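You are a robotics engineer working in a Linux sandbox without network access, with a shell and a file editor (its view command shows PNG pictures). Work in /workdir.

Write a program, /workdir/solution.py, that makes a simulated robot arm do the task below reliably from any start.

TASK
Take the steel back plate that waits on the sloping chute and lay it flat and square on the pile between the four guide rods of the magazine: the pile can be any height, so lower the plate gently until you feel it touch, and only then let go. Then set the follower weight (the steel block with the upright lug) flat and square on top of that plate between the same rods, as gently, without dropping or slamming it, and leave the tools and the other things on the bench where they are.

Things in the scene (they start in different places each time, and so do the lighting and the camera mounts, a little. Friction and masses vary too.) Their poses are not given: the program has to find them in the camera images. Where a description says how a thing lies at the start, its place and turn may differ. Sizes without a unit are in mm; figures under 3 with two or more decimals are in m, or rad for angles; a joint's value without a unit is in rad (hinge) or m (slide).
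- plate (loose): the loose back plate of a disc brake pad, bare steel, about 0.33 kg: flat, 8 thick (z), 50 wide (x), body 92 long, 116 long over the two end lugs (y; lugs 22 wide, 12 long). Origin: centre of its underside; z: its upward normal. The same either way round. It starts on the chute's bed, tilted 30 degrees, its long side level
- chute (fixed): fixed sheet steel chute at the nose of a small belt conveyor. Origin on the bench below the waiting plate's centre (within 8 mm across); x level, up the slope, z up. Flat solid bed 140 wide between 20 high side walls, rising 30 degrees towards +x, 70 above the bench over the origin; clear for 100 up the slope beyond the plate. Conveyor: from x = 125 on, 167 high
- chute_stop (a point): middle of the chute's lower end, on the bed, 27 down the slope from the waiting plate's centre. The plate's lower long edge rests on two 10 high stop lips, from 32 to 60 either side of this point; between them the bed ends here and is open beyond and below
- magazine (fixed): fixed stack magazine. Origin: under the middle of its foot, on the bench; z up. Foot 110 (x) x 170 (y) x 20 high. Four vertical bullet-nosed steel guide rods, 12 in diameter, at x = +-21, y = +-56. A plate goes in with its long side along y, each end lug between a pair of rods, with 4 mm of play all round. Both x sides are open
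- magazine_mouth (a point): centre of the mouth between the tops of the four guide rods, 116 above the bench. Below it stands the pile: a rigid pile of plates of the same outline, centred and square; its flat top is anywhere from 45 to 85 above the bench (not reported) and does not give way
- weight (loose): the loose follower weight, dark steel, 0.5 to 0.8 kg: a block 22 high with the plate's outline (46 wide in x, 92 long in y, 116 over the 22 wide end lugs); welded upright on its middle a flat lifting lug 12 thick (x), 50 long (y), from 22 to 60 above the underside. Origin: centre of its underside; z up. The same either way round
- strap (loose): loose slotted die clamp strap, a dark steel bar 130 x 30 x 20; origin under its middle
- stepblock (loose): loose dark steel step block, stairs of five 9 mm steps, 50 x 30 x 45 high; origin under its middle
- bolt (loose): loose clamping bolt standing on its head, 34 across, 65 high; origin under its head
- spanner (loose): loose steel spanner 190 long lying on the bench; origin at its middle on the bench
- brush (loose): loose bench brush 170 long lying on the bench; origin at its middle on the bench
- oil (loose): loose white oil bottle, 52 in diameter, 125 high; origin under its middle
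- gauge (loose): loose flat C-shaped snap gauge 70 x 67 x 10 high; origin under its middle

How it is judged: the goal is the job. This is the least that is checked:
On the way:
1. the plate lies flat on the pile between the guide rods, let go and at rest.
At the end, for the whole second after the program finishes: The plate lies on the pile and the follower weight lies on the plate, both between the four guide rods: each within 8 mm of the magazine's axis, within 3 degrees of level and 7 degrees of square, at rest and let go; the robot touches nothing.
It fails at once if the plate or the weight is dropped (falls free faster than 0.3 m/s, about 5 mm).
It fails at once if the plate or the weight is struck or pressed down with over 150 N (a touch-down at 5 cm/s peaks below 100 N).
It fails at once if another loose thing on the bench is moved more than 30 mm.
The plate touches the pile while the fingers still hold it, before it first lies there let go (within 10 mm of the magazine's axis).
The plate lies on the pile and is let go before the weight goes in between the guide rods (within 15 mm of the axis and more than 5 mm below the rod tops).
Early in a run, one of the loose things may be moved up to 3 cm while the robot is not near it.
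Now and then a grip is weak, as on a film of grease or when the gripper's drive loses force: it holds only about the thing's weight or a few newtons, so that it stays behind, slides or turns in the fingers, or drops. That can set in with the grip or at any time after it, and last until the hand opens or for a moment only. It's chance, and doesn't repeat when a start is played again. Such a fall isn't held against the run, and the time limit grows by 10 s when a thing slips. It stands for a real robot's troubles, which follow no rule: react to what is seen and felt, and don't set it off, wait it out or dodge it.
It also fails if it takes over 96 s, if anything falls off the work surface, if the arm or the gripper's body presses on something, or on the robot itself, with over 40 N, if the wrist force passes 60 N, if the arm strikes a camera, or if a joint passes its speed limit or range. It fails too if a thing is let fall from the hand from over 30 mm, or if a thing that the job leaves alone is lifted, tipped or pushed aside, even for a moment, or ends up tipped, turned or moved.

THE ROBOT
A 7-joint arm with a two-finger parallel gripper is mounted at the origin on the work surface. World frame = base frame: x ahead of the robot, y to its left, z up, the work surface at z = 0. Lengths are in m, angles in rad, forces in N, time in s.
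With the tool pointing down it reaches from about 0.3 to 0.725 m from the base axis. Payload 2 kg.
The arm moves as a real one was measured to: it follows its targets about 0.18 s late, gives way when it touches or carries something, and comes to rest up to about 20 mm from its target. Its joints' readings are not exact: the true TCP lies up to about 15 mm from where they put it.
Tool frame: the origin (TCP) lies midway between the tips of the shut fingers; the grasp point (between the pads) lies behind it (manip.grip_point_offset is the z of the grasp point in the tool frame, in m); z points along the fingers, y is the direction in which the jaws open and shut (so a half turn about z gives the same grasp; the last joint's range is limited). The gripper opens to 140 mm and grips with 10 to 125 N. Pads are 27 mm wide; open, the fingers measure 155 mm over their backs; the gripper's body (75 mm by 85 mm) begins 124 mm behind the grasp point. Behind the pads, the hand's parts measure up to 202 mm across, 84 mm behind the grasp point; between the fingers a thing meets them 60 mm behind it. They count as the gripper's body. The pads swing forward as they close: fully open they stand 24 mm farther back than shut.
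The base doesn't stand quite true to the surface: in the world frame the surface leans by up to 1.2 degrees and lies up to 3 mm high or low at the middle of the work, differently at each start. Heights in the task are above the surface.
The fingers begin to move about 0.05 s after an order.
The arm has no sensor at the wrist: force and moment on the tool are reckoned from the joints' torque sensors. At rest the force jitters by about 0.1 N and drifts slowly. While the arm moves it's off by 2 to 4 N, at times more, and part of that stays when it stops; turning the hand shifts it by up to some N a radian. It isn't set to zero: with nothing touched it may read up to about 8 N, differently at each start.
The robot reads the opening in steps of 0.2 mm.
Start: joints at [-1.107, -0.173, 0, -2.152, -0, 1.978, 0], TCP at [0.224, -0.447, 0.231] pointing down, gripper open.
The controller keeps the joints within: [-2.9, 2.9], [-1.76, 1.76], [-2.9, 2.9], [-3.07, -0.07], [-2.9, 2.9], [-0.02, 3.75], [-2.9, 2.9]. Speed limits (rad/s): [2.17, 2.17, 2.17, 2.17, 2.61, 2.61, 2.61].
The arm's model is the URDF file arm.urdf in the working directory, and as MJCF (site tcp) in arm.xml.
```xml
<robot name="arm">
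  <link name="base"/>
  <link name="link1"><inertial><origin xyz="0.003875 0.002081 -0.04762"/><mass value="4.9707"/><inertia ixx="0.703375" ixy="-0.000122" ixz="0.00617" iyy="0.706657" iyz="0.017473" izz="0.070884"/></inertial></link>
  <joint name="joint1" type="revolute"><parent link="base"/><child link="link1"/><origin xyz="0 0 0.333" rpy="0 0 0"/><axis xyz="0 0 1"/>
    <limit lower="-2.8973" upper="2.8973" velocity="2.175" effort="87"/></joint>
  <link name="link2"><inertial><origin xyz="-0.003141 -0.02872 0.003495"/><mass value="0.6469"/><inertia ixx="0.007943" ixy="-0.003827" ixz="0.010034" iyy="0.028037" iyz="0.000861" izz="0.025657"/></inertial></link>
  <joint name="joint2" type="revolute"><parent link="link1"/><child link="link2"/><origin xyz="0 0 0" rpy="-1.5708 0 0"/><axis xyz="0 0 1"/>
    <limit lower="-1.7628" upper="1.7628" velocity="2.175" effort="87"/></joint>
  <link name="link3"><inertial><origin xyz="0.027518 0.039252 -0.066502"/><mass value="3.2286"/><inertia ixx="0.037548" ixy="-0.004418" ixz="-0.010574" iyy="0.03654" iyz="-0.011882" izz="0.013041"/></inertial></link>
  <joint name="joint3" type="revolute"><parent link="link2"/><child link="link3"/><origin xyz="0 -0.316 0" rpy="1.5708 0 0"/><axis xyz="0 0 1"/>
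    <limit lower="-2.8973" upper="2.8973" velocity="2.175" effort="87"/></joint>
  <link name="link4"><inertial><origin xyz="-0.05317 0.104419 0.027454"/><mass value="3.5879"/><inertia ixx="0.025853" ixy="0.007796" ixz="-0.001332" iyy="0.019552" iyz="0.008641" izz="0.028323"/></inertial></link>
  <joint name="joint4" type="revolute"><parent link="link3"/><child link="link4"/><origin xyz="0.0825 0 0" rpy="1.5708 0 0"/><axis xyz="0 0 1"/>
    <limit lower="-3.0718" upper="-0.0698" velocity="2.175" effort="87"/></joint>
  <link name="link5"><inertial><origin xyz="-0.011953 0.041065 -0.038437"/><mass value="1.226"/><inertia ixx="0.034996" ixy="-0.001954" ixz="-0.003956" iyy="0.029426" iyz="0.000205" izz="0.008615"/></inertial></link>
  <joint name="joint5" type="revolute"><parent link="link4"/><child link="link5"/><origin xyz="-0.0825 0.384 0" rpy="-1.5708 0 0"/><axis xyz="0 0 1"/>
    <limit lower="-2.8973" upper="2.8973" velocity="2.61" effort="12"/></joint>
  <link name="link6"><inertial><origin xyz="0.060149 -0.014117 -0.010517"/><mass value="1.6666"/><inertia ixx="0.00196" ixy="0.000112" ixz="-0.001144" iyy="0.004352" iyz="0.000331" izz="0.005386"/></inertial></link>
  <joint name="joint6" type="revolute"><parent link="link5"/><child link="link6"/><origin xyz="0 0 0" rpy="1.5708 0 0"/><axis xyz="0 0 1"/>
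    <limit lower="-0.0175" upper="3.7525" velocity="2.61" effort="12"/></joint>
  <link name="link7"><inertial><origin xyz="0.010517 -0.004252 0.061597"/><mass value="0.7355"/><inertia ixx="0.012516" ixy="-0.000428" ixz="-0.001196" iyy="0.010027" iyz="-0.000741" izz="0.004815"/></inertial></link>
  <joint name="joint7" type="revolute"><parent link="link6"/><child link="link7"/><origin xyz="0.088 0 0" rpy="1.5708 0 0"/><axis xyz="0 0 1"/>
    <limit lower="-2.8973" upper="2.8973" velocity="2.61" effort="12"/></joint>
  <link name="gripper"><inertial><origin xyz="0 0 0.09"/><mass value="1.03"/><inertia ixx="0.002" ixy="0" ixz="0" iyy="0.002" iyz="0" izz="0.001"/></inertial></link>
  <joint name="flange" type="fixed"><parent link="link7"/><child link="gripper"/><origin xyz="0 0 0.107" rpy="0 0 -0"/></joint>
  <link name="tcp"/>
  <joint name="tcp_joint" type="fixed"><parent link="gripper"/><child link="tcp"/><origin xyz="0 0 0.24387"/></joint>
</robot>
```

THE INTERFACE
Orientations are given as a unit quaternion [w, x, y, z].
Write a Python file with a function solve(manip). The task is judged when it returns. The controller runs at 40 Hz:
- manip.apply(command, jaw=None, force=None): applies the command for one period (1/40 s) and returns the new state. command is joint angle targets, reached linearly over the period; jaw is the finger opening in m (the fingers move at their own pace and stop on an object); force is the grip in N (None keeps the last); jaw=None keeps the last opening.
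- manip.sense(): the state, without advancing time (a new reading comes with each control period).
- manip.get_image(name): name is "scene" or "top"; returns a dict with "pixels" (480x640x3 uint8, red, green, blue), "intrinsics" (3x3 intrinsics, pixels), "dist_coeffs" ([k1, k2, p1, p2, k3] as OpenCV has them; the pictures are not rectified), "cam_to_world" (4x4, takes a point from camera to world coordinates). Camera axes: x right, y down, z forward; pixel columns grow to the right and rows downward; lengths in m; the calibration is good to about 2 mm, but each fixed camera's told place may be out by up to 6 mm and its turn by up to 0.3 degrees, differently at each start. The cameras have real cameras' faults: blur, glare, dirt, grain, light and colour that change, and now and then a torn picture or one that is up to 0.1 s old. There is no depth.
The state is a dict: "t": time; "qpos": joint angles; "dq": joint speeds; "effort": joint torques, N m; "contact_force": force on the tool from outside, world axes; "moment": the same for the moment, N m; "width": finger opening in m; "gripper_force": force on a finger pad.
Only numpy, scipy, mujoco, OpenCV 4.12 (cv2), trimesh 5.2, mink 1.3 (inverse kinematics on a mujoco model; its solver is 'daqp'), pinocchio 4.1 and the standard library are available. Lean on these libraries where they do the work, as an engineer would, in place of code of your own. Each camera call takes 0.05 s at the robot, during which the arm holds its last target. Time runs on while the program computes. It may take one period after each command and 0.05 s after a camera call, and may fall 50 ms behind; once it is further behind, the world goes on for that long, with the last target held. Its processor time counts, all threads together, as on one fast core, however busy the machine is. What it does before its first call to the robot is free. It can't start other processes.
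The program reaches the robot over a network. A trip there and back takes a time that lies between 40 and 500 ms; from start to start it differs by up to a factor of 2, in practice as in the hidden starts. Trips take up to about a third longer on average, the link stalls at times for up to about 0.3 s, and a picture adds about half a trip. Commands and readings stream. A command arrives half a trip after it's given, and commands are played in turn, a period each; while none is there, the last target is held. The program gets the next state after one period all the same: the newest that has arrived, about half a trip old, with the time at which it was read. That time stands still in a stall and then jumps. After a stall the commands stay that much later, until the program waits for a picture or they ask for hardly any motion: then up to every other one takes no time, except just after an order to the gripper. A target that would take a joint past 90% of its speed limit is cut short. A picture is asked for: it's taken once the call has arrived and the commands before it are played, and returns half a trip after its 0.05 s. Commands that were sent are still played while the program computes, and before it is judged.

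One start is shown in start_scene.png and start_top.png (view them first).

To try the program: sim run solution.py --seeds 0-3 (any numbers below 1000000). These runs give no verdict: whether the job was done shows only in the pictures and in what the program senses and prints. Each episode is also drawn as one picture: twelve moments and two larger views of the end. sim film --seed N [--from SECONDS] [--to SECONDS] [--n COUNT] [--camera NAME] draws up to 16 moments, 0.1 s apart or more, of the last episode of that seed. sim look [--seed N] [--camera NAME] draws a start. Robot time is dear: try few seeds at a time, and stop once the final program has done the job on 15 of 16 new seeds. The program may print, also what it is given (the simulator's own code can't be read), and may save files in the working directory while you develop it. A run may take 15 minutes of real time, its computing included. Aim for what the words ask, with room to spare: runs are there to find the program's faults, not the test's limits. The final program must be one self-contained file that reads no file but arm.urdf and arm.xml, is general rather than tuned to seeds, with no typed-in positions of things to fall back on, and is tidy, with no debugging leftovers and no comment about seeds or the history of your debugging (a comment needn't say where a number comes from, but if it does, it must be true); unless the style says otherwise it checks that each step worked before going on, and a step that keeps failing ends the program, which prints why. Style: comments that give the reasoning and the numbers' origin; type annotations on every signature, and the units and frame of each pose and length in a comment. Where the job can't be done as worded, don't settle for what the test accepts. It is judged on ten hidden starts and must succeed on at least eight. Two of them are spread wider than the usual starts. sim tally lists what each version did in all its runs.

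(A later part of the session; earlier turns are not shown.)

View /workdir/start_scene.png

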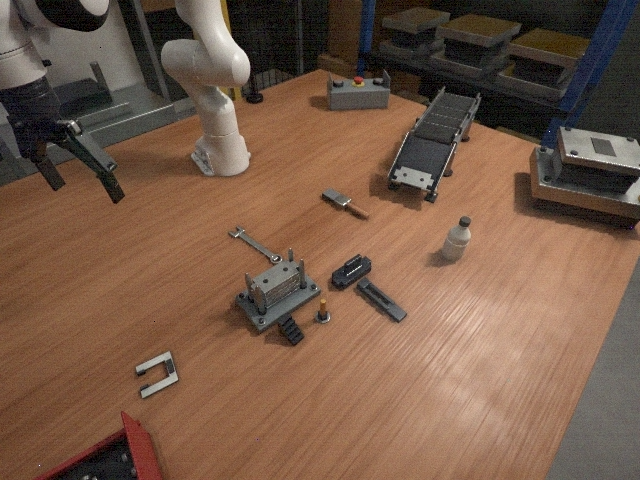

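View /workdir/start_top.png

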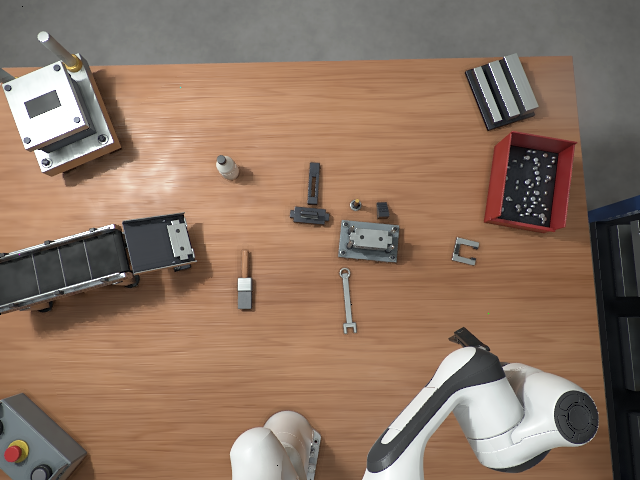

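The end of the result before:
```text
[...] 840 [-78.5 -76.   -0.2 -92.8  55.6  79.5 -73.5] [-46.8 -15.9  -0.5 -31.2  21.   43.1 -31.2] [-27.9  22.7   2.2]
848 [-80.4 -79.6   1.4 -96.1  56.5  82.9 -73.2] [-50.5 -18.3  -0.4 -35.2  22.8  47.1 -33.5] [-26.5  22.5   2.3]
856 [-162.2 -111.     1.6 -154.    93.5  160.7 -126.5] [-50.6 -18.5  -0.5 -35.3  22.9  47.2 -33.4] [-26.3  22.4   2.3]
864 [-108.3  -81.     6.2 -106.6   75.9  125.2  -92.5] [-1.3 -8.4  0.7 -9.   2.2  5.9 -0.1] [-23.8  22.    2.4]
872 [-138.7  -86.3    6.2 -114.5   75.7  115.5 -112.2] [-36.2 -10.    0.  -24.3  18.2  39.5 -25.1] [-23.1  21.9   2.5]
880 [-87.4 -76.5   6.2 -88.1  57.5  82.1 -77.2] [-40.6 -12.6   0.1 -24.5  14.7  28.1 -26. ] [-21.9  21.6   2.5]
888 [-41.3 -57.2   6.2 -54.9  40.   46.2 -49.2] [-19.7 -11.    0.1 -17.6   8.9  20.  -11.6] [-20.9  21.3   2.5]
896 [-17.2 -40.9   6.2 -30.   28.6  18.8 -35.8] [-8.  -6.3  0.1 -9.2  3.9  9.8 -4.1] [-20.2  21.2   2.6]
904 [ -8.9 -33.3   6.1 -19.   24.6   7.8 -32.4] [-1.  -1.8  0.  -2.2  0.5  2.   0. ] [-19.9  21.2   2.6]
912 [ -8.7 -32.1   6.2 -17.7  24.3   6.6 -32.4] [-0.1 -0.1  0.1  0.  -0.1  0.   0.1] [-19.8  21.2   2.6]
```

```bash
cd /workdir; cat > dev/snap.py <<'E'
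import pickle,glob,time
def solve(manip):
    pics=[(c,manip.get_image(c)) for _ in range(2) for c in ['top','scene']]
    pickle.dump(pics,open('data/snap_%d.pkl'%time.time_ns(),'wb'))
E
sim run dev/snap.py --seeds 0-15 | grep ran; python - <<'E'
import pickle,glob,cv2,numpy as np,os
np.set_printoptions(precision=3,suppress=True)
L=[cv2.imread(f'looks/top_{s}.png')[...,::-1].astype(float).mean(2) for s in range(12)]
n=12
for f in sorted(glob.glob('data/snap_1?????*.pkl')):
    p=pickle.load(open(f,'rb')); g=p[0][1]['pixels'].mean(2)
    c=[np.corrcoef(g.ravel(),l.ravel())[0,1] for l in L]
    s=int(np.argmax(c))
    if max(c)<.93: s=n;n+=1
    os.rename(f,f'data/snap_{s}.pkl'); print(s,round(max(c),2),p[0][1]['cam_to_world'][:3,3],p[1][1]['cam_to_world'][:3,3],p[1][1]['intrinsics'][0,0])
# rectified crops for model details
def ortho(im,O,ex,ey,w=.2,h=.2,res=.0004):
    u,v=np.meshgrid(np.arange(-w/2,w/2,res),np.arange(-h/2,h/2,res)); P=O+u[...,None]*ex+v[...,None]*ey
    T=np.linalg.inv(im['cam_to_world']); px=cv2.projectPoints(P.reshape(-1,3)@T[:3,:3].T+T[:3,3],np.zeros(3),np.zeros(3),im['intrinsics'],im['dist_coeffs'])[0].reshape(*u.shape,2).astype('f4')
    return cv2.remap(im['pixels'],px,None,cv2.INTER_CUBIC)[...,::-1]
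def crop(s,c,u,v,h=45):
    p=pickle.load(open(f'data/snap_{s}.pkl','rb')); a=((p[c][1]['pixels'].astype(float)+p[c+2][1]['pixels'])/2).astype('u1')
    return cv2.resize(a[v-h:v+h,u-h:u+h,::-1],None,fx=6,fy=6,interpolation=cv2.INTER_CUBIC)
cv2.imwrite('/tmp/a.png',np.vstack([np.hstack([crop(3,0,328,188),crop(3,0,170,268),crop(3,0,385,240)]),np.hstack([crop(3,1,364,280),crop(3,1,388,138),crop(3,1,265,285)]),np.hstack([crop(9,1,200,318),crop(9,1,425,158),crop(9,1,335,295)])]))
E
```

View /tmp/a.png

```text
seed 0: ran (2.11 s)
seed 1: ran (2.06 s)
seed 2: ran (2.06 s)
seed 3: ran (2.14 s)
seed 4: ran (2.19 s)
seed 5: ran (2.07 s)
seed 6: ran (2.63 s)
seed 7: ran (2.14 s)
seed 8: ran (2.38 s)
seed 9: ran (2.07 s)
seed 10: ran (2.31 s)
seed 11: ran (2.09 s)
seed 12: ran (2.05 s)
seed 13: ran (2.53 s)
seed 14: ran (2.07 s)
seed 15: ran (2.09 s)
0 1.0 [ 0.384 -0.136  1.226] [ 0.91  -0.506  0.696] 338.74
3 1.0 [ 0.365 -0.119  1.245] [ 0.915 -0.511  0.688] 338.74
2 0.98 [ 0.373 -0.112  1.249] [ 0.927 -0.502  0.679] 338.74
1 1.0 [ 0.386 -0.11   1.247] [ 0.924 -0.519  0.654] 338.74
4 0.99 [ 0.381 -0.12   1.253] [ 0.934 -0.48   0.685] 338.74
5 1.0 [ 0.376 -0.121  1.235] [ 0.917 -0.522  0.676] 338.74
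7 1.0 [ 0.351 -0.141  1.228] [ 0.898 -0.526  0.657] 338.74
6 0.96 [ 0.42  -0.13   1.242] [ 0.922 -0.506  0.686] 338.74
8 0.97 [ 0.406 -0.101  1.241] [ 0.948 -0.498  0.656] 338.74
9 0.95 [ 0.393 -0.103  1.25 ] [ 0.927 -0.486  0.668] 338.74
10 1.0 [ 0.42  -0.131  1.258] [ 0.922 -0.499  0.676] 338.74
12 0.76 [ 0.363 -0.112  1.251] [ 0.9   -0.477  0.686] 338.74
13 0.51 [ 0.369 -0.093  1.236] [ 0.907 -0.486  0.704] 338.74
14 0.65 [ 0.415 -0.121  1.253] [ 0.942 -0.501  0.681] 338.74
15 0.54 [ 0.385 -0.103  1.24 ] [ 0.923 -0.503  0.684] 338.74
16 0.54 [ 0.369 -0.127  1.246] [ 0.91  -0.533  0.662] 338.74
```

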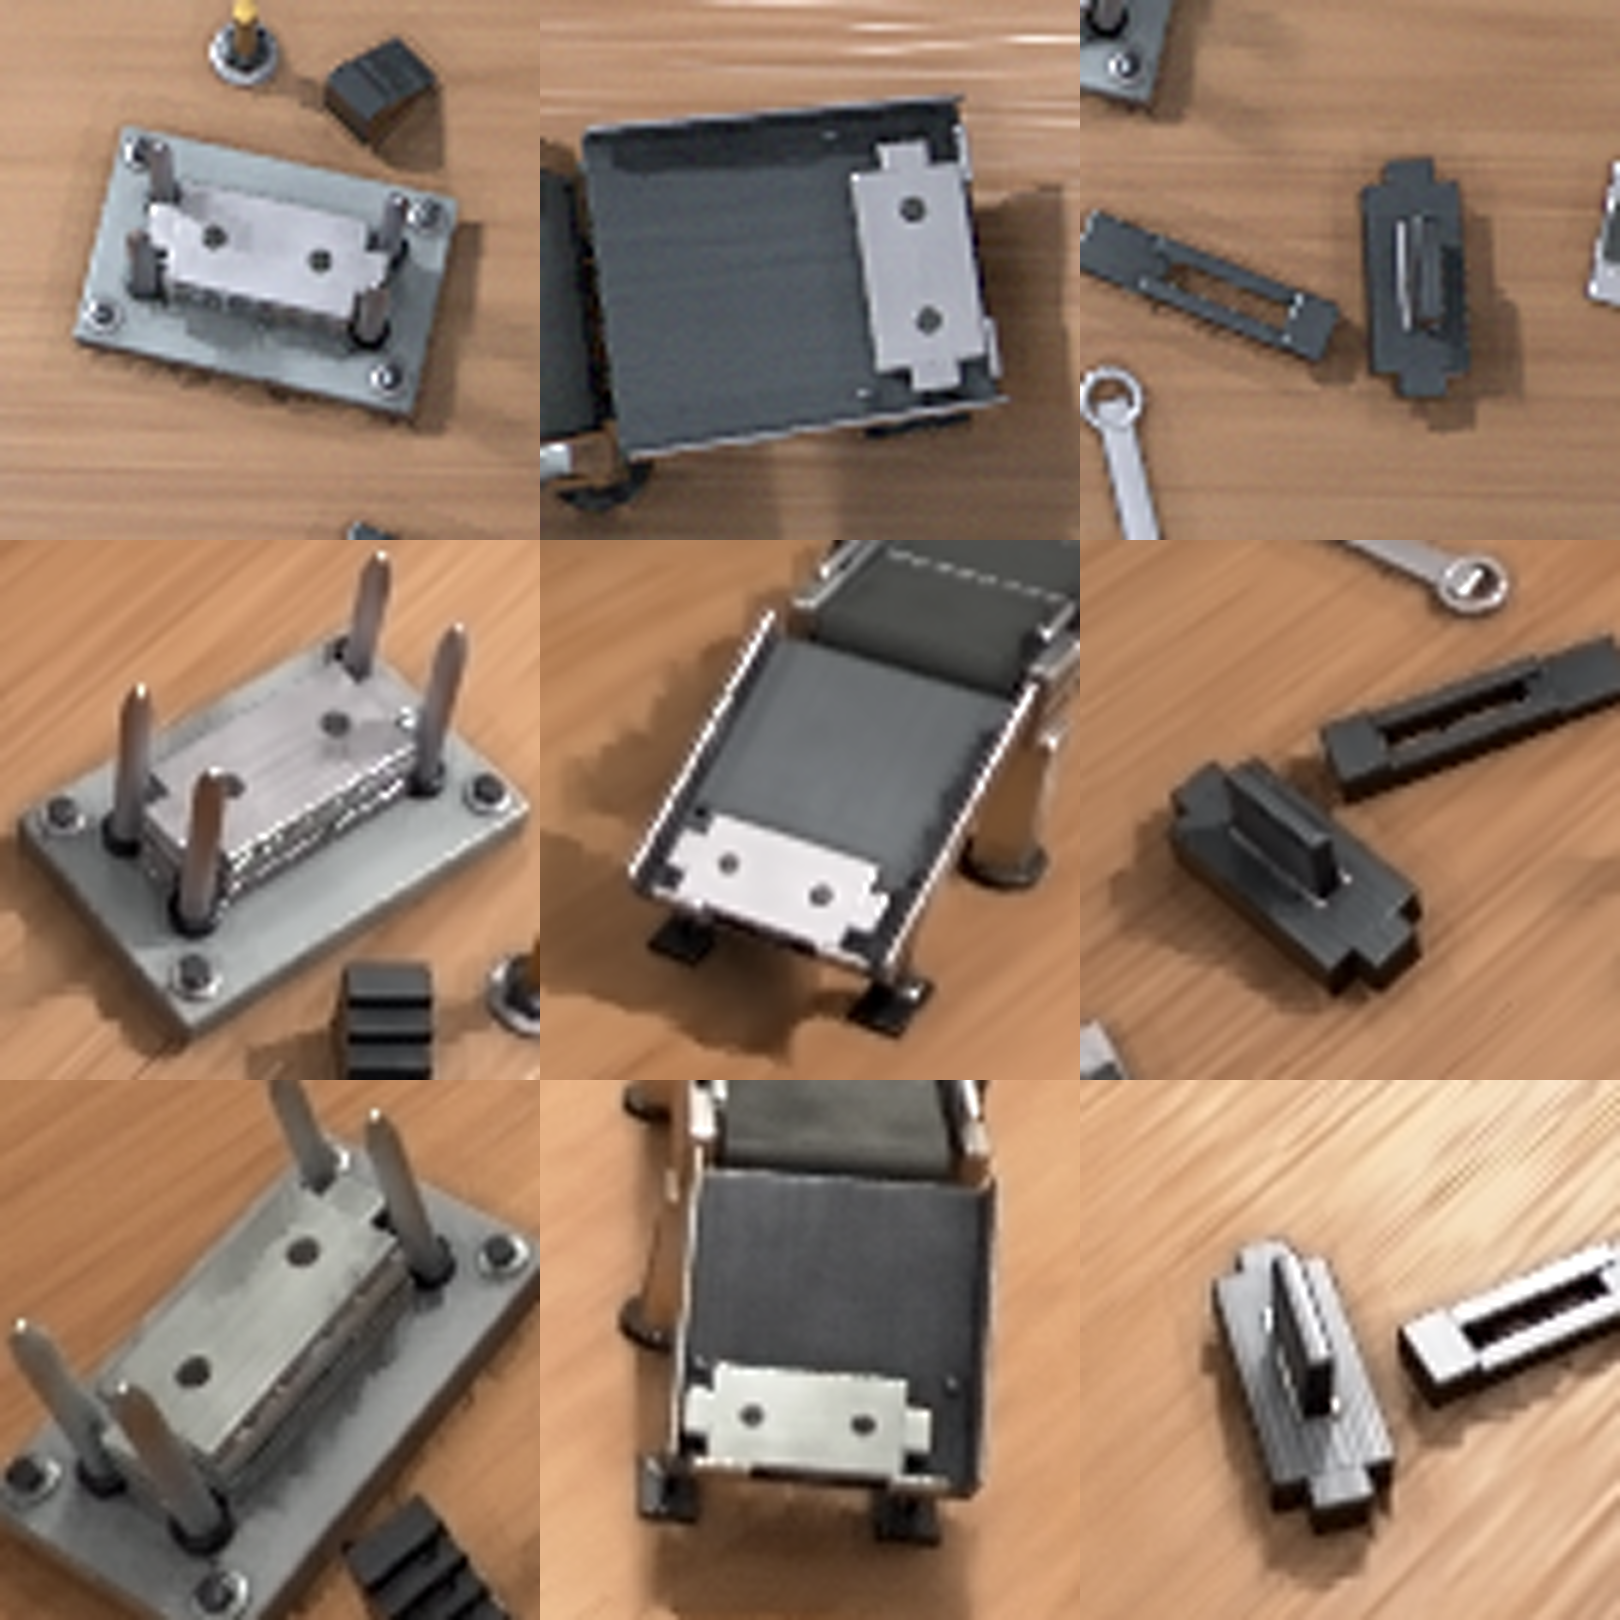

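```bash
cd /workdir; cat > dev/p1_head.py <<'E'
"""Load a brake back plate and its follower weight into a stack magazine.

Method
  * Things are found by fitting their edge models to both cameras' pictures.
  * One Kalman filter holds the things' poses together with the errors of the cameras, the
    joint readings and the bench. Showing the fingers to both cameras ties the arm to the
    pictures, which the magazine's 4 mm of play demands.
  * The arm's joint friction is compensated in an outer loop, and every touch-down is felt.
  * Each step is checked. A thing that stays behind, slips or falls is looked for and taken again.

Conventions: lengths in m, angles in rad, forces in N, times in s. A "pose" is a 4x4 matrix
that takes points from a thing's own frame (as the task defines it) to the world frame, unless
its comment says otherwise. Picture coordinates are in pixels (px).
"""
from __future__ import annotations

import itertools
from collections import deque
from dataclasses import dataclass, field
from typing import Any, Callable, Iterator, Sequence

import cv2
import mink
import mujoco
import numpy as np
from scipy.spatial.transform import Rotation

cv2.setNumThreads(1)  # all threads' time is charged, so more of them only add overhead

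Array = np.ndarray

# Sizes from the task description (m, rad).
PLATE_WIDTH = 0.050
PLATE_THICKNESS = 0.008
WEIGHT_WIDTH = 0.046
WEIGHT_HEIGHT = 0.022
LUG_THICKNESS = 0.012
LUG_TOP = 0.060
CHUTE_SLOPE = np.radians(30)
CHUTE_HEIGHT = 0.070  # bed above the bench, under the waiting plate's centre
ROD_TOP = 0.116  # above the bench
PILE_RANGE = (0.045, 0.085)  # the pile's top above the bench
PAD_WIDTH = 0.027
PAD_THICKNESS = 0.0075  # (155 over the fingers' backs - 140 opening) / 2
REACH = (0.30, 0.725)  # from the base axis, tool pointing down
PERIOD = 1 / 40  # s


class StepFailed(Exception):
    """A step did not work; the message says why."""


# --------------------------------------------------------------------------------- geometry
def pose(position: Sequence[float] = (0, 0, 0), turn: Sequence[float] = (0, 0, 0)) -> Array:
    """4x4 transform from a position (m) and a rotation vector (rad), both in the parent frame."""
    matrix = np.eye(4)
    matrix[:3, :3] = cv2.Rodrigues(np.asarray(turn, float))[0]
    matrix[:3, 3] = position
    return matrix


def transform(matrix: Array, points: Array) -> Array:
    """Points (..., 3; m) taken from a pose's own frame to its parent frame."""
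    return points @ matrix[:3, :3].T + matrix[:3, 3]


def shifted(matrix: Array, offset: Array) -> Array:
    """A world pose moved by an offset (m, world axes)."""
    return pose(offset) @ matrix


def turn_between(start: Array, end: Array) -> Array:
    """Rotation vector (rad, world axes) that turns one pose's axes into another's."""
    return Rotation.from_matrix(end[:3, :3] @ start[:3, :3].T).as_rotvec()


UP = np.array([0.0, 0.0, 1.0])
HALF_TURN = pose(turn=(0, 0, np.pi))
# Tool axes in a thing's frame when it is gripped from above with the jaws along its x axis.
JAWS_ACROSS = pose(turn=np.pi * np.array([1, 1, 0]) / np.sqrt(2))


def pad_setback(opening: float) -> float:
    """How far the fingertips stand behind the TCP (m) at an opening (m).

    Each pad rides on a swinging link, taken as 100 mm long. Its lean when shut (-0.049 as a
    sine) is the one that gives the task's 24 mm at the full opening.
    """
    link, shut = 0.100, -0.049
    return link * float(np.sqrt(1 - shut**2) - np.sqrt(1 - (shut + opening / 2 / link) ** 2))


E
cat > dev/p2_vision.py <<'E'
# ------------------------------------------------------------------------------ edge models
@dataclass
class Shape:
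    """Edge model of a rigid thing; all lengths in m, in the thing's own frame."""

    edges: list[Array] = field(default_factory=list)  # short pieces, each (2 ends, 3)
    solids: list[Array] = field(default_factory=list)  # boxes that hide edges, each (low, high)
    rods: list[tuple[float, float, float, float, float]] = field(default_factory=list)  # x, y, z0, z1, radius

    def line(self, start: Sequence[float], end: Sequence[float]) -> None:
        """Add an edge, in pieces of up to 16 mm (6 px): long enough to average the grain away."""
        count = int(np.ceil(np.linalg.norm(np.subtract(end, start)) / 0.016))
        points = np.linspace(start, end, count + 1)
        self.edges += list(np.stack([points[:-1], points[1:]], axis=1))

    def loop(self, corners: Array, z: float) -> None:
        """Add a closed polygon (corners: x, y) at height z."""
        for start, end in zip(corners, np.roll(corners, 1, axis=0)):
            self.line((*start, z), (*end, z))

    def prism(self, corners: Array, bottom: float, top: float) -> None:
        """Add the edges of an upright prism."""
        self.loop(corners, bottom)
        self.loop(corners, top)
        for corner in corners:
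            self.line((*corner, bottom), (*corner, top))

    def solid(self, low: Sequence[float], high: Sequence[float]) -> None:
        """Add a box that hides what is behind it; shrunk a little to spare its own edges."""
        self.solids.append(np.array([np.add(low, 2e-4), np.subtract(high, 2e-4)]))

    def box(self, low: Sequence[float], high: Sequence[float]) -> None:
        """Add a box with its edges."""
        (x0, y0, z0), (x1, y1, z1) = low, high
        self.prism(np.array([(x0, y0), (x1, y0), (x1, y1), (x0, y1)]), z0, z1)
        self.solid(low, high)

    def lugged_block(self, width: float, bottom: float, top: float) -> Array:
        """Add the solids of the plates' outline (92 long, 116 over 22 wide lugs); return its corners."""
        half = width / 2
        self.solid((-half, -0.046, bottom), (half, 0.046, top))
        self.solid((-0.011, -0.058, bottom), (0.011, 0.058, top))
        end = np.array([(half, 0.046), (0.011, 0.046), (0.011, 0.058), (-0.011, 0.058), (-0.011, 0.046), (-half, 0.046)])
        return np.vstack([end, -end])

    def holes(self, z: float) -> None:
        """Add a plate's two dark holes; their size and place are read from the pictures."""
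        angles = np.arange(8) * np.pi / 4
        for y in (-0.024, 0.024):
            self.loop(0.0058 * np.c_[np.cos(angles), np.sin(angles)] + (0, y), z)

    def outline(self, eye: Array) -> Array:
        """All edge pieces (n, 2, 3), with the rods' flanks as they are seen from an eye point."""
        flanks = Shape()
        for x, y, bottom, top, radius in self.rods:
            side = np.array([y - eye[1], eye[0] - x])
            side *= radius / np.linalg.norm(side)
            for foot in (side + (x, y), -side + (x, y)):
                flanks.line((*foot, bottom), (*foot, top))
        return np.array(self.edges + flanks.edges).reshape(-1, 2, 3)

    def hides(self, points: Array, eye: Array) -> Array:
        """For each point, whether a solid lies between it and the eye (the slab test)."""
        if not self.solids:
            return np.zeros(len(points), bool)
        steps = (np.array(self.solids)[:, :, None] - points) / (eye - points + 1e-12)
        enter, leave = steps.min(axis=1).max(axis=-1), steps.max(axis=1).min(axis=-1)
        return (leave > np.maximum(enter, 0)).any(axis=0)


def plate_shape() -> Shape:
    """The back plate."""
    shape = Shape()
    shape.prism(shape.lugged_block(PLATE_WIDTH, 0, PLATE_THICKNESS), 0, PLATE_THICKNESS)
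    shape.holes(PLATE_THICKNESS)
    return shape


def pile_shape() -> Shape:
    """The top face of the pile, which is the plane z = 0 of this shape."""
    shape = Shape()
    shape.loop(shape.lugged_block(PLATE_WIDTH, -PILE_RANGE[1], 0), 0)
    shape.holes(0)
    return shape


def weight_shape() -> Shape:
    """The follower weight with its lifting lug."""
    shape = Shape()
    shape.prism(shape.lugged_block(WEIGHT_WIDTH, 0, WEIGHT_HEIGHT), 0, WEIGHT_HEIGHT)
    shape.box((-LUG_THICKNESS / 2, -0.025, WEIGHT_HEIGHT), (LUG_THICKNESS / 2, 0.025, LUG_TOP))
    return shape


def magazine_shape() -> Shape:
    """The magazine's foot and the straight parts of its rods; the pile only hides things here."""
    shape = Shape()
    shape.box((-0.055, -0.085, 0), (0.055, 0.085, 0.020))
    shape.lugged_block(PLATE_WIDTH, 0.020, float(np.mean(PILE_RANGE)))
    for x, y in itertools.product((-0.021, 0.021), (-0.056, 0.056)):
        shape.rods.append((x, y, 0.030, ROD_TOP - 0.012, 0.006))
        shape.solid((x - 0.004, y - 0.004, 0.020), (x + 0.004, y + 0.004, ROD_TOP))
    return shape


def chute_shape() -> Shape:
    """The tops of the chute's side walls, in the frame of the waiting plate."""
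    shape = Shape()
    for y in (-0.071, 0.071):
        shape.line((-0.027, y, 0.020), (0.125, y, 0.020))
    return shape


def fingers_shape(opening: float) -> Shape:
    """The fingers at an opening (m), in the tool frame.

    The pads' free length (60 mm) and the bulk of the links behind them are read from the pictures.
    """
    shape = Shape()
    tip, inner, half = -pad_setback(opening), opening / 2, PAD_WIDTH / 2
    for side in (-1, 1):
        y0, y1 = sorted((side * inner, side * (inner + PAD_THICKNESS)))
        corners = np.array([(-half, y0), (half, y0), (half, y1), (-half, y1)])
        shape.loop(corners, tip)
        for corner in corners:
            shape.line((*corner, tip), (*corner, tip - 0.056))
        shape.solid((-half, y0, tip - 0.065), (half, y1, tip))
        y0, y1 = sorted((side * inner, side * (inner + 0.028)))
        shape.solid((-0.018, y0, tip - 0.140), (0.018, y1, tip - 0.065))
    shape.solid((-0.045, -0.045, -0.400), (0.045, 0.045, -0.140))
    return shape


PLATE, PILE, WEIGHT = plate_shape(), pile_shape(), weight_shape()
MAGAZINE, CHUTE = magazine_shape(), chute_shape()
Parts = list[tuple[Shape, Array]]  # shapes with their world poses


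# --------------------------------------------------------------------------------- pictures
class View:
    """A camera's picture, reduced to its gradients, and the camera's told calibration."""

    def __init__(self, name: str, shots: Sequence[dict[str, Any]]) -> None:
        """Several shots of a still scene are averaged against the grain."""
        self.name = name
        self.intrinsics = np.asarray(shots[0]["intrinsics"], float)
        self.distortion = np.asarray(shots[0]["dist_coeffs"], float)
        self.told_pose = np.asarray(shots[0]["cam_to_world"], float)
        rgb = np.mean([shot["pixels"] for shot in shots], axis=0, dtype=np.float32)
        rgb = cv2.GaussianBlur(rgb, (0, 0), 0.6)
        grey = (rgb[..., 0] + rgb[..., 1] + rgb[..., 2]) / 3
        # Redness tells steel from wood even where both are as bright, and ignores shadows.
        redness = cv2.GaussianBlur(100 * (rgb[..., 0] - rgb[..., 2]) / (grey + 40), (0, 0), 0.7)
        # Channels: d grey / du, d redness / du, d grey / dv, d redness / dv.
        self.gradients = cv2.merge([cv2.Scharr(channel, cv2.CV_32F, du, 1 - du, scale=1 / 32)
                                    for du in (1, 0) for channel in (grey, redness)])

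    def project(self, camera: Array, points: Array) -> Array:
        """Pixels (..., 2) of world points (..., 3; m), for the camera at a world pose."""
        local = (points.reshape(-1, 3) - camera[:3, 3]) @ camera[:3, :3]
        pixels = cv2.projectPoints(local, np.zeros(3), np.zeros(3), self.intrinsics, self.distortion)[0]
        return pixels.reshape(*points.shape[:-1], 2)

    def point_at(self, camera: Array, pixel: Array, height: float) -> Array:
        """The world point (m) at world z = height that is seen at a pixel."""
        flat = cv2.undistortPoints(np.array([[pixel]], float), self.intrinsics, self.distortion)[0, 0]
        ray = camera[:3, :3] @ (*flat, 1)
        return camera[:3, 3] + ray * (height - camera[2, 3]) / ray[2]

    def window(self, centre: Array, radius: int) -> Array:
        """The gradients in a square about a pixel."""
        u, v = np.clip(centre, 0, np.array(self.gradients.shape[1::-1]) - 1).astype(int)
        return self.gradients[max(v - radius, 0):v + radius, max(u - radius, 0):u + radius]

    def edge_directions(self) -> Array:
        """Per pixel, (cos, sin) of twice the gradient's angle, fading out on weak edges.

        Doubling the angle makes light-on-dark and dark-on-light edges count alike.
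        """
        along_u, along_v = self.gradients[..., :2], self.gradients[..., 2:]
        uu, vv, uv = (cv2.GaussianBlur(p[..., 0] + p[..., 1], (0, 0), 0.8)
                      for p in (along_u**2, along_v**2, along_u * along_v))
        scale = uu + vv + 0.5 * cv2.blur(uu + vv, (81, 81)) + 1
        return cv2.merge([(uu - vv) / scale, 2 * uv / scale])


def visible_edges(parts: Parts, eye: Array, hiders: Parts = ()) -> list[Array]:
    """For each part, its edge pieces (n, 2, 3; m, own frame) that an eye (m, world) can see."""
    pieces = []
    for shape, place in parts:
        edges = shape.outline(transform(np.linalg.inv(place), eye))
        middles = transform(place, edges.mean(axis=1))
        hidden = np.zeros(len(edges), bool)
        for other, other_place in (*parts, *hiders):
            inverse = np.linalg.inv(other_place)
            hidden |= other.hides(transform(inverse, middles), transform(inverse, eye))
        pieces.append(edges[~hidden])
    return pieces


def normals_and_lengths(ends: Array) -> tuple[Array, Array]:
    """Unit normals and lengths (px) of edge pieces given by their end pixels (n, 2, 2)."""
    along = ends[:, 1] - ends[:, 0]
    lengths = np.linalg.norm(along, axis=1) + 1e-9
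    return along[:, ::-1] * (1, -1) / lengths[:, None], lengths


@dataclass
class Match:
    """The best fit of an edge model in one picture."""

    shift: Array  # px, from where the model was expected
    change: float  # of the model's one free parameter (rad or m)
    support: float  # 0..1: how much of the model lies on strong edges


def match_edges(view: View, ends: Array, motion: Array, reach: float, span: float) -> Match:
    """Fit edge pieces (end pixels, (n, 2, 2)) to a picture by a coarse-to-fine grid search.

    The search shifts them by up to `reach` px and varies one free parameter by up to `span`;
    `motion` is how the ends move per unit of that parameter (px).
    """
    normals, lengths = normals_and_lengths(ends)
    blend = np.array([[5, 1], [3, 3], [1, 5]]) / 6  # three samples along each piece
    samples, sample_motion = (blend @ ends).astype(np.float32), (blend @ motion).astype(np.float32)
    # An edge counts half when it is as strong as the top seventh of the gradients around here,
    # so the support is much the same in glare and in gloom.
    knee = np.percentile(np.linalg.norm(view.window(ends.mean(axis=(0, 1)), 40), axis=-1), 86) ** 2 + 1
    nu, nv = normals.T.astype(np.float32)[..., None]

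    def support(trials: Array, interpolation: int) -> Array:
        """Support of each trial (shift u, shift v, parameter change)."""
        trials = trials.astype(np.float32)[:, None, None]
        spots = samples + trials[..., :2] + trials[..., 2:] * sample_motion
        found = cv2.remap(view.gradients, spots.reshape(len(trials), -1, 2), None, interpolation)
        found = found.reshape(len(trials), -1, 3, 4)
        found = (found[:, :, 0] + found[:, :, 1] + found[:, :, 2]) / 3
        across = (found[..., :2] * nu + found[..., 2:] * nv) ** 2
        strength = across[..., 0] + across[..., 1]
        # The small linear term keeps the peaks sharp where the first term has levelled off.
        return (strength / (strength + knee) + 0.05 * np.sqrt(strength / knee)) @ lengths / lengths.sum()

    per_pixel = 1 / max(np.percentile(np.linalg.norm(motion, axis=-1), 80), 1e-6)
    best, score = np.zeros(3), 0.0
    counts = (int(np.ceil(reach)), int(np.ceil(span / per_pixel)))
    for step in (1.0, 0.35, 0.12):  # px
        shifts, changes = (np.arange(-count, count + 1) * step for count in counts)
        trials = best + np.stack(np.meshgrid(shifts, shifts, changes * per_pixel), axis=-1).reshape(-1, 3)
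        scores = support(trials, cv2.INTER_LINEAR if step == 1 else cv2.INTER_CUBIC)
        best, score = trials[scores.argmax()], float(scores.max())
        counts = (2, min(counts[1], 2))
    return Match(best[:2], float(best[2]), score)


def candidates(view: View, camera: Array, parts_at: Callable[[float, float, float], Parts],
               yaw_range: float, count: int) -> list[Array]:
    """The likeliest placements (world x, y in m; yaw in rad) of a thing anywhere within reach.

    Its edge model is drawn for every 6 degrees of yaw and slid over the picture. That is done
    in sectors of the arm's reach, within each of which the perspective hardly changes.
    """
    margin, half = 0.06, 48  # m beyond the reach; px, half the size of a template
    directions = cv2.copyMakeBorder(view.edge_directions(), half, half, half, half, cv2.BORDER_CONSTANT)
    size = np.array(view.gradients.shape[1::-1])
    found = []
    for bearing in np.radians([-54, -18, 18, 54]):
        x, y = np.mean(REACH) * np.array([np.cos(bearing), np.sin(bearing)])
        origin = parts_at(x, y, 0.0)[0][1][:3, 3]
        rim = [(r * np.cos(a), r * np.sin(a), origin[2]) for r, way in ((REACH[0] - margin, 1), (REACH[1] + margin, -1))
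               for a in bearing + way * np.radians(np.linspace(-19, 19, 5))]
        rim = np.clip(view.project(camera, np.array(rim)), 0, size - 1).astype(np.int32)
        low, high = rim.min(axis=0), rim.max(axis=0)
        area = directions[low[1]:high[1] + 2 * half + 1, low[0]:high[0] + 2 * half + 1]
        yaws = np.arange(0, yaw_range, np.radians(6))
        scores = []
        for yaw in yaws:
            parts = parts_at(x, y, yaw)
            edges = [transform(place, e) for e, (_, place) in zip(visible_edges(parts, camera[:3, 3]), parts)]
            ends = view.project(camera, np.concatenate(edges)) - view.project(camera, origin)
            normals, lengths = normals_and_lengths(ends)
            doubled = np.c_[normals[:, 0] ** 2 - normals[:, 1] ** 2, 2 * normals.prod(axis=1)]
            template = np.zeros((2 * half + 1, 2 * half + 1, 2), np.float32)
            for share in (1 / 6, 1 / 2, 5 / 6):
                u, v = np.clip(np.rint(ends[:, 0] * share + ends[:, 1] * (1 - share)) + half, 0, 2 * half).astype(int).T
                np.add.at(template, (v, u), doubled * (lengths / lengths.sum())[:, None])
            template = cv2.GaussianBlur(template, (0, 0), 0.7)
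            scores.append(cv2.matchTemplate(area, template, cv2.TM_CCORR))
        scores = np.array(scores)
        best = scores.max(axis=0)
        inside = cv2.fillPoly(np.zeros(best.shape, np.uint8), [rim - low], 1) > 0
        for v, u in np.argwhere(inside & (best == cv2.dilate(best, np.ones((7, 7))))):
            found.append((best[v, u], low + (u, v), origin[2], yaws[scores[:, v, u].argmax()]))
    found.sort(key=lambda entry: -entry[0])
    return [np.array([*view.point_at(camera, pixel, height)[:2], yaw]) for _, pixel, height, yaw in found[:count]]


E
cat > dev/p3_world.py <<'E'
# ------------------------------------------------------------------------------- kinematics
class Kinematics:
    """Forward and inverse kinematics of the TCP, for true joint angles."""

    def __init__(self) -> None:
        self.model = mujoco.MjModel.from_xml_path("arm.xml")
        self.data = mujoco.MjData(self.model)
        self.configuration = mink.Configuration(self.model)
        self.reach_task = mink.FrameTask("tcp", "site", position_cost=1.0, orientation_cost=0.3)
        # The spare joint is used to keep the elbow up (joint 3 near zero).
        self.elbow_task = mink.PostureTask(self.model, cost=np.array([0, 0, 2e-3, 0, 0, 0, 0]))
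        self.elbow_task.set_target(np.zeros(7))
        # 0.08 rad is left to the outer loop, whose commands lead the joints.
        self.limits = [mink.ConfigurationLimit(self.model, min_distance_from_limits=0.08)]

    def forward(self, joints: Array) -> Array:
        """World pose of the tool."""
        self.data.qpos[:] = joints
        mujoco.mj_kinematics(self.model, self.data)
        tool = np.eye(4)
        tool[:3, :3], tool[:3, 3] = self.data.site_xmat[0].reshape(3, 3), self.data.site_xpos[0]
        return tool

    def jacobian(self, joints: Array) -> Array:
        """TCP velocity (m/s, world axes) per joint speed (rad/s), 3x7."""
        self.forward(joints)
        mujoco.mj_comPos(self.model, self.data)
        linear = np.zeros((3, 7))
        mujoco.mj_jacSite(self.model, self.data, linear, None, 0)
        return linear

    def inverse(self, tool: Array, seed: Array, rounds: int = 2) -> Array:
        """Joint angles near a seed that bring the tool to (or towards) a world pose."""
        self.configuration.update(seed)
        self.reach_task.set_target(mink.SE3.from_matrix(tool))
        for _ in range(rounds):
            speeds = mink.solve_ik(self.configuration, [self.reach_task, self.elbow_task], 1.0, "daqp",
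                                   damping=1e-5, limits=self.limits)
            self.configuration.integrate_inplace(speeds * min(1.0, 0.3 / (np.abs(speeds).max() + 1e-9)), 1.0)
        return self.configuration.q.copy()

    def solve(self, tool: Array, seed: Array) -> Array | None:
        """Joint angles for a far-off world pose of the tool, or None if it cannot be reached."""
        joints = self.inverse(tool, seed, rounds=20)
        reached = self.forward(joints)
        near = np.linalg.norm(reached[:3, 3] - tool[:3, 3]) < 0.001
        return joints if near and np.linalg.norm(turn_between(reached, tool)) < 0.005 else None


# ---------------------------------------------------------------------- what is known, and how well
Layout = Callable[[Array], Parts]  # the filter's state vector -> shapes with their world poses

# Blocks of the filter's state with their initial standard deviations, about half the task's bounds.
BLOCKS = {
    "top": [0.003] * 3 + [0.0026] * 3,  # camera error in its own frame: shift (m), turn (rad)
    "scene": [0.003] * 3 + [0.0026] * 3,
    "joints": [0.007] * 7,  # true angle minus reading (rad); makes some 7 mm at the TCP
    "tool": [0.0015] * 3,  # error of the TCP in the tool frame (m)
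    "bench": [0.002, 0.01, 0.01],  # height at the middle of the work (m), lean about x and y (rad)
    "magazine": [1.0] * 4,  # world x, y (m), yaw (rad), height above the bench (m)
    "plate": [1.0] * 4,
    "weight": [1.0] * 4,
    "pile": [0.015],  # the pile's top above the bench (m)
    "grip": [1.0] * 3,  # held thing: slide along the tool's x and z (m), swing about its y (rad)
}
INDEX = {name: np.arange(end - len(sigmas), end) for (name, sigmas), end
         in zip(BLOCKS.items(), itertools.accumulate(map(len, BLOCKS.values())))}


@dataclass
class Sighting:
    """An edge fit in one picture, as a measurement for the filter."""

    match: Match
    predict: Callable[[Array], Array]  # state -> (u, v in px; free parameter)
    value: Array  # the same as measured


class World:
    """Extended Kalman filter over the things' poses and the errors of cameras, arm and bench."""

    def __init__(self, kinematics: Kinematics) -> None:
        self.kinematics = kinematics
        self.covariance = np.diag(np.concatenate(list(BLOCKS.values())) ** 2)
        self.state = np.zeros(len(self.covariance))
        self.state[INDEX["pile"]] = np.mean(PILE_RANGE)

    def __getitem__(self, block: str) -> Array:
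        return self.state[INDEX[block]]

    def restart(self, block: str, value: Sequence[float], sigmas: Sequence[float]) -> None:
        """Forget a block and begin it anew."""
        index = INDEX[block]
        self.state[index] = value
        self.covariance[index, :] = self.covariance[:, index] = 0
        self.covariance[index, index] = np.square(sigmas)

    def update(self, predict: Callable[[Array], Array], value: Array, sigmas: Sequence[float]) -> bool:
        """Take in a measurement, unless it is over five standard deviations from what is known."""
        expected = predict(self.state)
        slopes = np.array([predict(self.state + step) - expected for step in 1e-6 * np.eye(len(self.state))]).T / 1e-6
        spread = slopes @ self.covariance @ slopes.T + np.diag(np.square(sigmas))
        surprise = value - expected
        self.last = (surprise, np.sqrt(np.diag(spread)))
        if surprise @ np.linalg.solve(spread, surprise) > 25:
            return False
        gain = np.linalg.solve(spread, slopes @ self.covariance).T
        self.state = self.state + gain @ surprise
        self.covariance = self.covariance - gain @ spread @ gain.T
        return True

    @staticmethod
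    def camera(state: Array, view: View) -> Array:
        """Corrected world pose of a view's camera."""
        error = state[INDEX[view.name]]
        return view.told_pose @ pose(error[:3], error[3:])

    @staticmethod
    def standing(state: Array, x: float, y: float, yaw: float, height: float) -> Array:
        """World pose of a frame that is level with the bench, at a height (m) above it."""
        level, about_x, about_y = state[INDEX["bench"]]
        surface = level + about_x * y - about_y * (x - np.mean(REACH))
        return pose((x, y, surface), (about_x, about_y, 0)) @ pose((0, 0, height), (0, 0, yaw))

    def place(self, state: Array, thing: str) -> Array:
        """World pose of a thing that is level with the bench."""
        return self.standing(state, *state[INDEX[thing]])

    def tool(self, state: Array, readings: Array) -> Array:
        """True world pose of the tool for joint readings (rad)."""
        return self.kinematics.forward(readings + state[INDEX["joints"]]) @ pose(state[INDEX["tool"]])

    def sight(self, view: View, layout: Layout, free: int, reach: float, span: float,
              hiders: Parts = (), state: Array | None = None) -> Sighting:
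        """Fit a layout to a picture, within `reach` px and `span` of the state's entry `free`."""
        state = self.state if state is None else state
        pieces = visible_edges(layout(state), self.camera(state, view)[:3, 3], hiders)

        def pixels(trial: Array) -> Array:
            """End pixels of the visible pieces for a trial state."""
            points = [transform(place, edges) for edges, (_, place) in zip(pieces, layout(trial))]
            return view.project(self.camera(trial, view), np.concatenate(points))

        def predict(trial: Array) -> Array:
            """The model's mean pixel and its free parameter for a trial state."""
            points = [transform(place, total) * count for (total, count), (_, place) in zip(centres, layout(trial))]
            return np.array([*view.project(self.camera(trial, view), np.sum(points, axis=0) / number), trial[free]])

        number = sum(map(len, pieces))
        if number < 6:
            return Sighting(Match(np.zeros(2), 0.0, 0.0), predict, np.zeros(3))
        centres = [(edges.sum(axis=(0, 1)) / max(2 * len(edges), 1), len(edges)) for edges in pieces]
        unit = np.eye(len(state))[free]
        ends = pixels(state)
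        match = match_edges(view, ends, (pixels(state + 1e-4 * unit) - ends) / 1e-4, reach, span)
        return Sighting(match, predict, predict(state + match.change * unit) + (*match.shift, 0))


E
cat > dev/vt.py <<'E'
import pickle,time,sys
exec(''.join(open(f'dev/{p}.py').read() for p in ['p1_head','p2_vision','p3_world']))
np.set_printoptions(precision=3,suppress=True,linewidth=200)
kin=Kinematics()
SL=pose(turn=(0,-CHUTE_SLOPE,0))
def overlay(img,view,w,parts,hiders=(),h=40,z=4):
    cam=w.camera(w.state,view)
    e=np.concatenate([transform(p,e) for e,(_,p) in zip(visible_edges(parts,cam[:3,3],hiders),parts)]); px=view.project(cam,e)
    c=px.mean((0,1)).astype(int); a=cv2.getRectSubPix(img,(2*h+1,2*h+1),tuple(map(float,c)))
    a=cv2.resize(a[...,::-1],None,fx=z,fy=z,interpolation=cv2.INTER_CUBIC)
    for s in (px-c+h+.5)*z-.5:
        for t in (.25,.75): p=s[0]*t+s[1]*(1-t); cv2.circle(a,tuple(np.rint(p).astype(int)),1,(0,255,0),-1)
    return a
def survey(w,V,verbose=True):
    L={'magazine':(lambda s:[(MAGAZINE,w.place(s,'magazine'))],0,np.pi),'weight':(lambda s:[(WEIGHT,w.place(s,'weight'))],0,np.pi),
       'plate':(lambda s:[(PLATE,w.place(s,'plate')@SL),(CHUTE,w.place(s,'plate')@SL)],.07,2*np.pi)}
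    for n,(lay,h,yr) in L.items():
        t=time.process_time()
        def st(x,y,yaw):
            s=w.state.copy(); s[INDEX[n]]=x,y,yaw,h; return s
        C=candidates(V[0],w.camera(w.state,V[0]),lambda *a:lay(st(*a)),yr,6); t1=time.process_time()-t
        R=[]
        for c in C:
            a=w.sight(V[0],lay,INDEX[n][2],2,.06,state=st(*c)); c=c+(0,0,a.match.change)
            b=w.sight(V[1],lay,INDEX[n][2],8,0,state=st(*c)); R.append((a.match.support,b.match.support))
        R=np.array(R);k=R.sum(1).argmax()
        w.restart(n,[*C[k],h],[.03,.03,.1,.001]); o=[]
        for v,r in zip(V,(2,8)):
            a=w.sight(v,lay,INDEX[n][2],r,.06); ok=w.update(a.predict,a.value,[.4,.4,.012]); o+=[ok,w.last[0]*(1,1,57)]
        far=[r.sum() for r,c in zip(R,C) if np.linalg.norm(c[:2]-C[k][:2])>.02]
        if verbose: print(' ',n,k,R[k],'next %.2f'%max(far+[0]),w[n],*o,'t %.2f %.2f'%(t1,time.process_time()-t))
    pl=lambda s:[(PILE,w.place(s,'magazine')@pose((0,0,s[INDEX['pile'][0]])))]
    a=w.sight(V[1],pl,INDEX['pile'][0],0,.024); print('  pile',a.match,a.value[2]); w.state[INDEX['pile']]=a.value[2]
    return L,pl
if __name__=='__main__':
  rows=[]
  for s in [0,1,2,3,4,5,6,7,8,9,10,12,13,14,15,16]:
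    p=pickle.load(open(f'data/snap_{s}.pkl','rb'));print(s)
    V=[View(p[i][0],[p[i][1],p[i+2][1]]) for i in (0,1)]; w=World(kin)
    L,pl=survey(w,V)
    rows.append(np.hstack([overlay(p[i][1]['pixels'],V[i],w,L[n][0](w.state)+(pl(w.state) if n=='magazine' else [])) for n in L for i in (0,1)]))
  for i in range(3): cv2.imwrite(f'/tmp/o{i}.png',np.vstack(rows[i*6:i*6+6]))
E
python dev/vt.py
```

```text
0
  magazine 0 [0.687 0.393] next 0.75 [ 0.511 -0.115  0.136  0.   ] True [-0.138 -0.012  1.629] True [-3.172 -3.227  0.435] t 0.58 0.66
  weight 0 [0.647 0.608] next 0.87 [ 0.564 -0.342  2.012 -0.   ] True [-0.746 -0.229 -4.903] True [-0.209  0.985  0.273] t 0.54 0.60
  plate 0 [0.852 0.884] next 0.89 [0.578 0.221 1.784 0.07 ] True [0.47 0.47 0.  ] True [ 0.466 -2.009  0.403] t 1.19 1.26
  pile Match(shift=array([0.12, 0.94]), change=0.018034384425013962, support=0.6749366730192173) 0.08303438442501396
1
  magazine 0 [0.651 0.486] next 0.74 [ 0.584 -0.059  3.083 -0.   ] True [0.469 0.659 2.556] True [-0.551  4.354  0.221] t 0.58 0.66
  weight 0 [0.747 0.615] next 0.92 [ 0.559 -0.299  0.035 -0.   ] True [-1.723  0.785  1.766] True [-0.07   0.778  0.557] t 0.56 0.62
  plate 0 [0.847 0.954] next 0.79 [0.584 0.299 1.97  0.07 ] True [ 0.177  0.609 -1.134] True [ 0.23 -0.23  0.  ] t 1.17 1.24
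  pile Match(shift=array([-0.12, -0.23]), change=-0.01562683792042564, support=0.8350982519993524) 0.04937316207957436
2
  magazine 0 [0.671 0.453] next 0.61 [ 0.561 -0.031  2.876  0.   ] True [ 0.9   -0.071  2.321] True [-2.3   -2.312  1.042] t 0.61 0.69
  weight 0 [0.665 0.608] next 0.97 [ 0.594 -0.288  2.915 -0.   ] True [-0.016 -0.298 -1.3  ] True [0.341 0.547 0.581] t 0.57 0.63
  plate 0 [0.935 0.826] next 0.74 [0.559 0.233 1.554 0.07 ] True [-0.379  0.819 -1.146] True [-0.881 -1.008  0.379] t 1.19 1.27
  pile Match(shift=array([ 0. , -0.7]), change=0.015508282822057589, support=0.5625339945540014) 0.08050828282205759
3
  magazine 0 [0.613 0.447] next 0.78 [ 0.694 -0.116  2.939  0.   ] True [0.   0.35 0.  ] True [-0.128 -1.968  0.731] t 0.61 0.70
  weight 0 [0.607 0.535] next 0.69 [ 0.539 -0.316  1.628 -0.   ] True [-1.486  0.595 -2.624] True [ 0.748  2.128 -0.279] t 0.59 0.67
  plate 0 [0.963 0.907] next 0.74 [0.445 0.266 1.772 0.07 ] True [ 0.221 -0.362 -0.257] True [ 0.233  1.539 -0.452] t 1.24 1.32
  pile Match(shift=array([0.  , 0.82]), change=-0.0043667484917551055, support=0.5490984928720052) 0.0606332515082449
4
  magazine 0 [0.687 0.494] next 0.98 [0.613 0.073 2.938 0.   ] True [-0.868  0.342  0.229] True [ 0.511 -1.462  0.235] t 0.62 0.70
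  weight 0 [0.683 0.582] next 1.11 [ 0.551 -0.169  2.812 -0.   ] True [-0.134  1.119 -0.75 ] True [ 0.629  0.76  -0.347] t 0.56 0.63
  plate 0 [0.846 0.701] next 1.17 [0.557 0.353 1.702 0.07 ] True [0.744 0.144 2.95 ] True [-0.746 -0.944 -2.82 ] t 1.19 1.26
  pile Match(shift=array([ 0.23, -0.47]), change=0.018062243990081193, support=0.47506232104578733) 0.08306224399008119
5
  magazine 0 [0.56  0.411] next 0.59 [ 0.654 -0.211  2.865 -0.   ] True [-0.79   0.905  1.685] True [-0.234  1.813  0.99 ] t 0.62 0.71
  weight 1 [0.624 0.545] next 0.84 [0.608 0.024 2.965 0.   ] True [-1.085  1.603  1.063] True [ 0.479 -0.83   1.593] t 0.59 0.66
  plate 0 [0.716 0.638] next 0.85 [0.652 0.23  1.729 0.07 ] True [0.247 1.294 3.676] True [-0.867 -1.672 -1.166] t 1.19 1.27
  pile Match(shift=array([0. , 0.7]), change=-0.002491485396125578, support=0.8172300609448708) 0.06250851460387442
6
  magazine 0 [0.662 0.455] next 0.78 [ 0.529 -0.237  3.043  0.   ] True [-0.213  0.252  0.427] True [ 1.849 -0.769 -0.197] t 0.56 0.64
  weight 0 [0.63  0.616] next 1.05 [ 0.597 -0.077  0.425 -0.   ] True [0.35 0.65 0.  ] True [ 0.585 -0.     0.625] t 0.52 0.59
  plate 0 [0.781 0.902] next 0.88 [0.616 0.328 2.046 0.07 ] True [0.504 0.588 3.279] True [-0.35 -0.88  0.  ] t 1.19 1.27
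  pile Match(shift=array([-0.35, -0.7 ]), change=-0.02073296162789349, support=0.809067290414158) 0.044267038372106514
7
  magazine 0 [0.592 0.523] next 0.96 [ 0.566 -0.126  0.194  0.   ] True [-0.055 -0.11  -0.999] True [ 0.145 -1.472  0.198] t 0.59 0.67
  weight 0 [0.464 0.544] next 0.93 [ 0.66  -0.281  0.376 -0.   ] True [-1.112  0.431 -2.708] True [-0.838  0.348  0.496] t 0.53 0.59
  plate 0 [0.944 0.846] next 0.79 [0.563 0.186 1.406 0.07 ] True [ 0.031 -0.103  2.206] True [ 0.351 -1.895  0.677] t 1.11 1.18
  pile Match(shift=array([ 0.  , -0.59]), change=0.018232995364690842, support=0.7238621383461021) 0.08323299536469084
8
  magazine 0 [0.563 0.421] next 0.92 [ 0.565 -0.31   3.064 -0.   ] True [-0.466  0.085  1.652] True [ 2.504  1.651 -0.165] t 0.56 0.64
  weight 0 [0.762 0.495] next 1.16 [ 0.466 -0.111 -0.016 -0.   ] True [ 0.099 -0.133 -0.726] True [-0.376  1.225 -0.349] t 0.52 0.59
  plate 0 [0.873 0.897] next 0.95 [0.568 0.393 2.231 0.07 ] True [1.1   0.699 1.82 ] True [-0.77  0.77  0.  ] t 1.20 1.27
  pile Match(shift=array([0.  , 0.94]), change=-0.007651913105451797, support=0.6482216596833233) 0.057348086894548206
9
  magazine 0 [0.646 0.492] next 0.66 [ 0.502 -0.395  0.25   0.   ] True [0.128 0.621 2.28 ] True [-2.198 -4.01   0.172] t 0.56 0.64
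  weight 1 [0.661 0.588] next 1.20 [ 0.656 -0.173  0.987 -0.   ] True [-0.025  0.554  3.783] True [ 0.048  0.733 -2.346] t 0.54 0.60
  plate 1 [0.736 0.801] next 0.78 [0.595 0.321 2.14  0.07 ] True [0.799 0.143 2.887] True [-2.11  -1.126 -0.457] t 1.11 1.17
  pile Match(shift=array([0.35, 0.94]), change=-0.0035892540776435245, support=0.6296168369517947) 0.06141074592235648
10
  magazine 0 [0.6   0.505] next 0.93 [0.557 0.066 0.202 0.   ] True [-0.903  0.265 -0.661] True [ 1.704 -1.42   0.436] t 0.55 0.63
  weight 0 [0.723 0.645] next 0.63 [ 0.597 -0.283  2.322 -0.   ] True [-0.083  1.125  0.75 ] True [1.027 0.966 0.565] t 0.55 0.62
  plate 0 [0.826 0.737] next 0.99 [0.645 0.282 1.67  0.07 ] True [0.128 1.543 0.263] True [-0.109 -0.443 -1.184] t 1.14 1.22
  pile Match(shift=array([-0.12, -0.82]), change=-0.016710183108600264, support=0.7850122576569439) 0.04828981689139974
12
  magazine 0 [0.577 0.422] next 0.79 [ 0.495 -0.325  2.919 -0.   ] True [-0.493  0.384 -0.655] True [ 0.097  2.127 -0.192] t 0.58 0.66
  weight 0 [0.676 0.675] next 0.80 [ 0.524  0.     0.69  -0.   ] True [ 1.223 -0.816 -2.11 ] True [-0.289  0.983 -0.684] t 0.53 0.60
  plate 0 [0.994 0.878] next 1.00 [0.462 0.306 1.225 0.07 ] True [ 0.284 -0.169 -1.168] True [-0.138  0.796 -1.344] t 1.16 1.23
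  pile Match(shift=array([-0.47, -0.82]), change=0.003923358941443046, support=0.8419197882458203) 0.06892335894144305
13
  magazine 0 [0.677 0.488] next 0.84 [ 0.599  0.041  2.907 -0.   ] True [-0.078  0.051 -1.443] True [-1.  2.  0.] t 0.56 0.64
  weight 0 [0.64  0.588] next 0.80 [ 0.649 -0.255  1.849  0.   ] True [ 0.083  0.446 -2.716] True [ 1.951 -1.164  1.1  ] t 0.51 0.58
  plate 0 [0.962 1.018] next 1.41 [0.613 0.379 1.853 0.07 ] True [ 1.173 -0.57   4.47 ] True [-0.344  0.78  -0.452] t 1.05 1.12
  pile Match(shift=array([-0.23, -0.47]), change=-0.0021699939732660956, support=0.6035006529833117) 0.0628300060267339
14
  magazine 0 [0.661 0.42 ] next 0.74 [ 0.66  -0.097  2.839  0.   ] True [0.617 0.629 0.669] True [-3.12 -1.23  0.  ] t 0.54 0.62
  weight 0 [0.588 0.685] next 0.80 [ 0.539 -0.352  2.691 -0.   ] True [-1.125  0.361 -1.982] True [0.013 1.101 0.314] t 0.51 0.57
  plate 0 [0.876 0.736] next 1.20 [0.584 0.231 1.599 0.07 ] True [0.285 0.22  1.922] True [ 0.122  0.483 -0.58 ] t 1.04 1.11
  pile Match(shift=array([ 0.23, -0.58]), change=-0.002101027562338234, support=0.7903678837048529) 0.06289897243766177
15
  magazine 0 [0.637 0.426] next 0.83 [ 0.521 -0.221  0.131 -0.   ] True [0.2   0.42  1.642] True [-0.558  0.23  -0.201] t 0.53 0.61
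  weight 0 [0.591 0.676] next 1.11 [ 0.676 -0.044  2.851  0.   ] True [0.616 0.315 0.924] True [-0.803 -0.964  0.947] t 0.49 0.55
  plate 0 [0.929 0.801] next 0.86 [0.519 0.117 1.614 0.07 ] True [0.442 0.176 3.261] True [ 1.702  1.158 -1.626] t 1.04 1.11
  pile Match(shift=array([0.  , 0.47]), change=-0.007953576463081417, support=0.44414794403562885) 0.057046423536918585
16
  magazine 0 [0.544 0.413] next 0.78 [ 0.558 -0.308  3.047 -0.   ] True [-0.453  0.022  0.432] True [-0.959  2.884  0.345] t 0.52 0.60
  weight 0 [0.602 0.615] next 0.96 [0.652 0.05  1.186 0.   ] True [-1.101  0.765  2.373] True [-1.185 -0.472 -0.713] t 0.50 0.57
  plate 0 [0.653 0.861] next 0.94 [0.6   0.281 1.508 0.07 ] True [0.404 0.612 2.621] True [ 1.001 -1.222 -0.403] t 1.07 1.14
  pile Match(shift=array([-0.47, -0.59]), change=-0.0070329672387963735, support=0.7910800812862057) 0.05796703276120363
```

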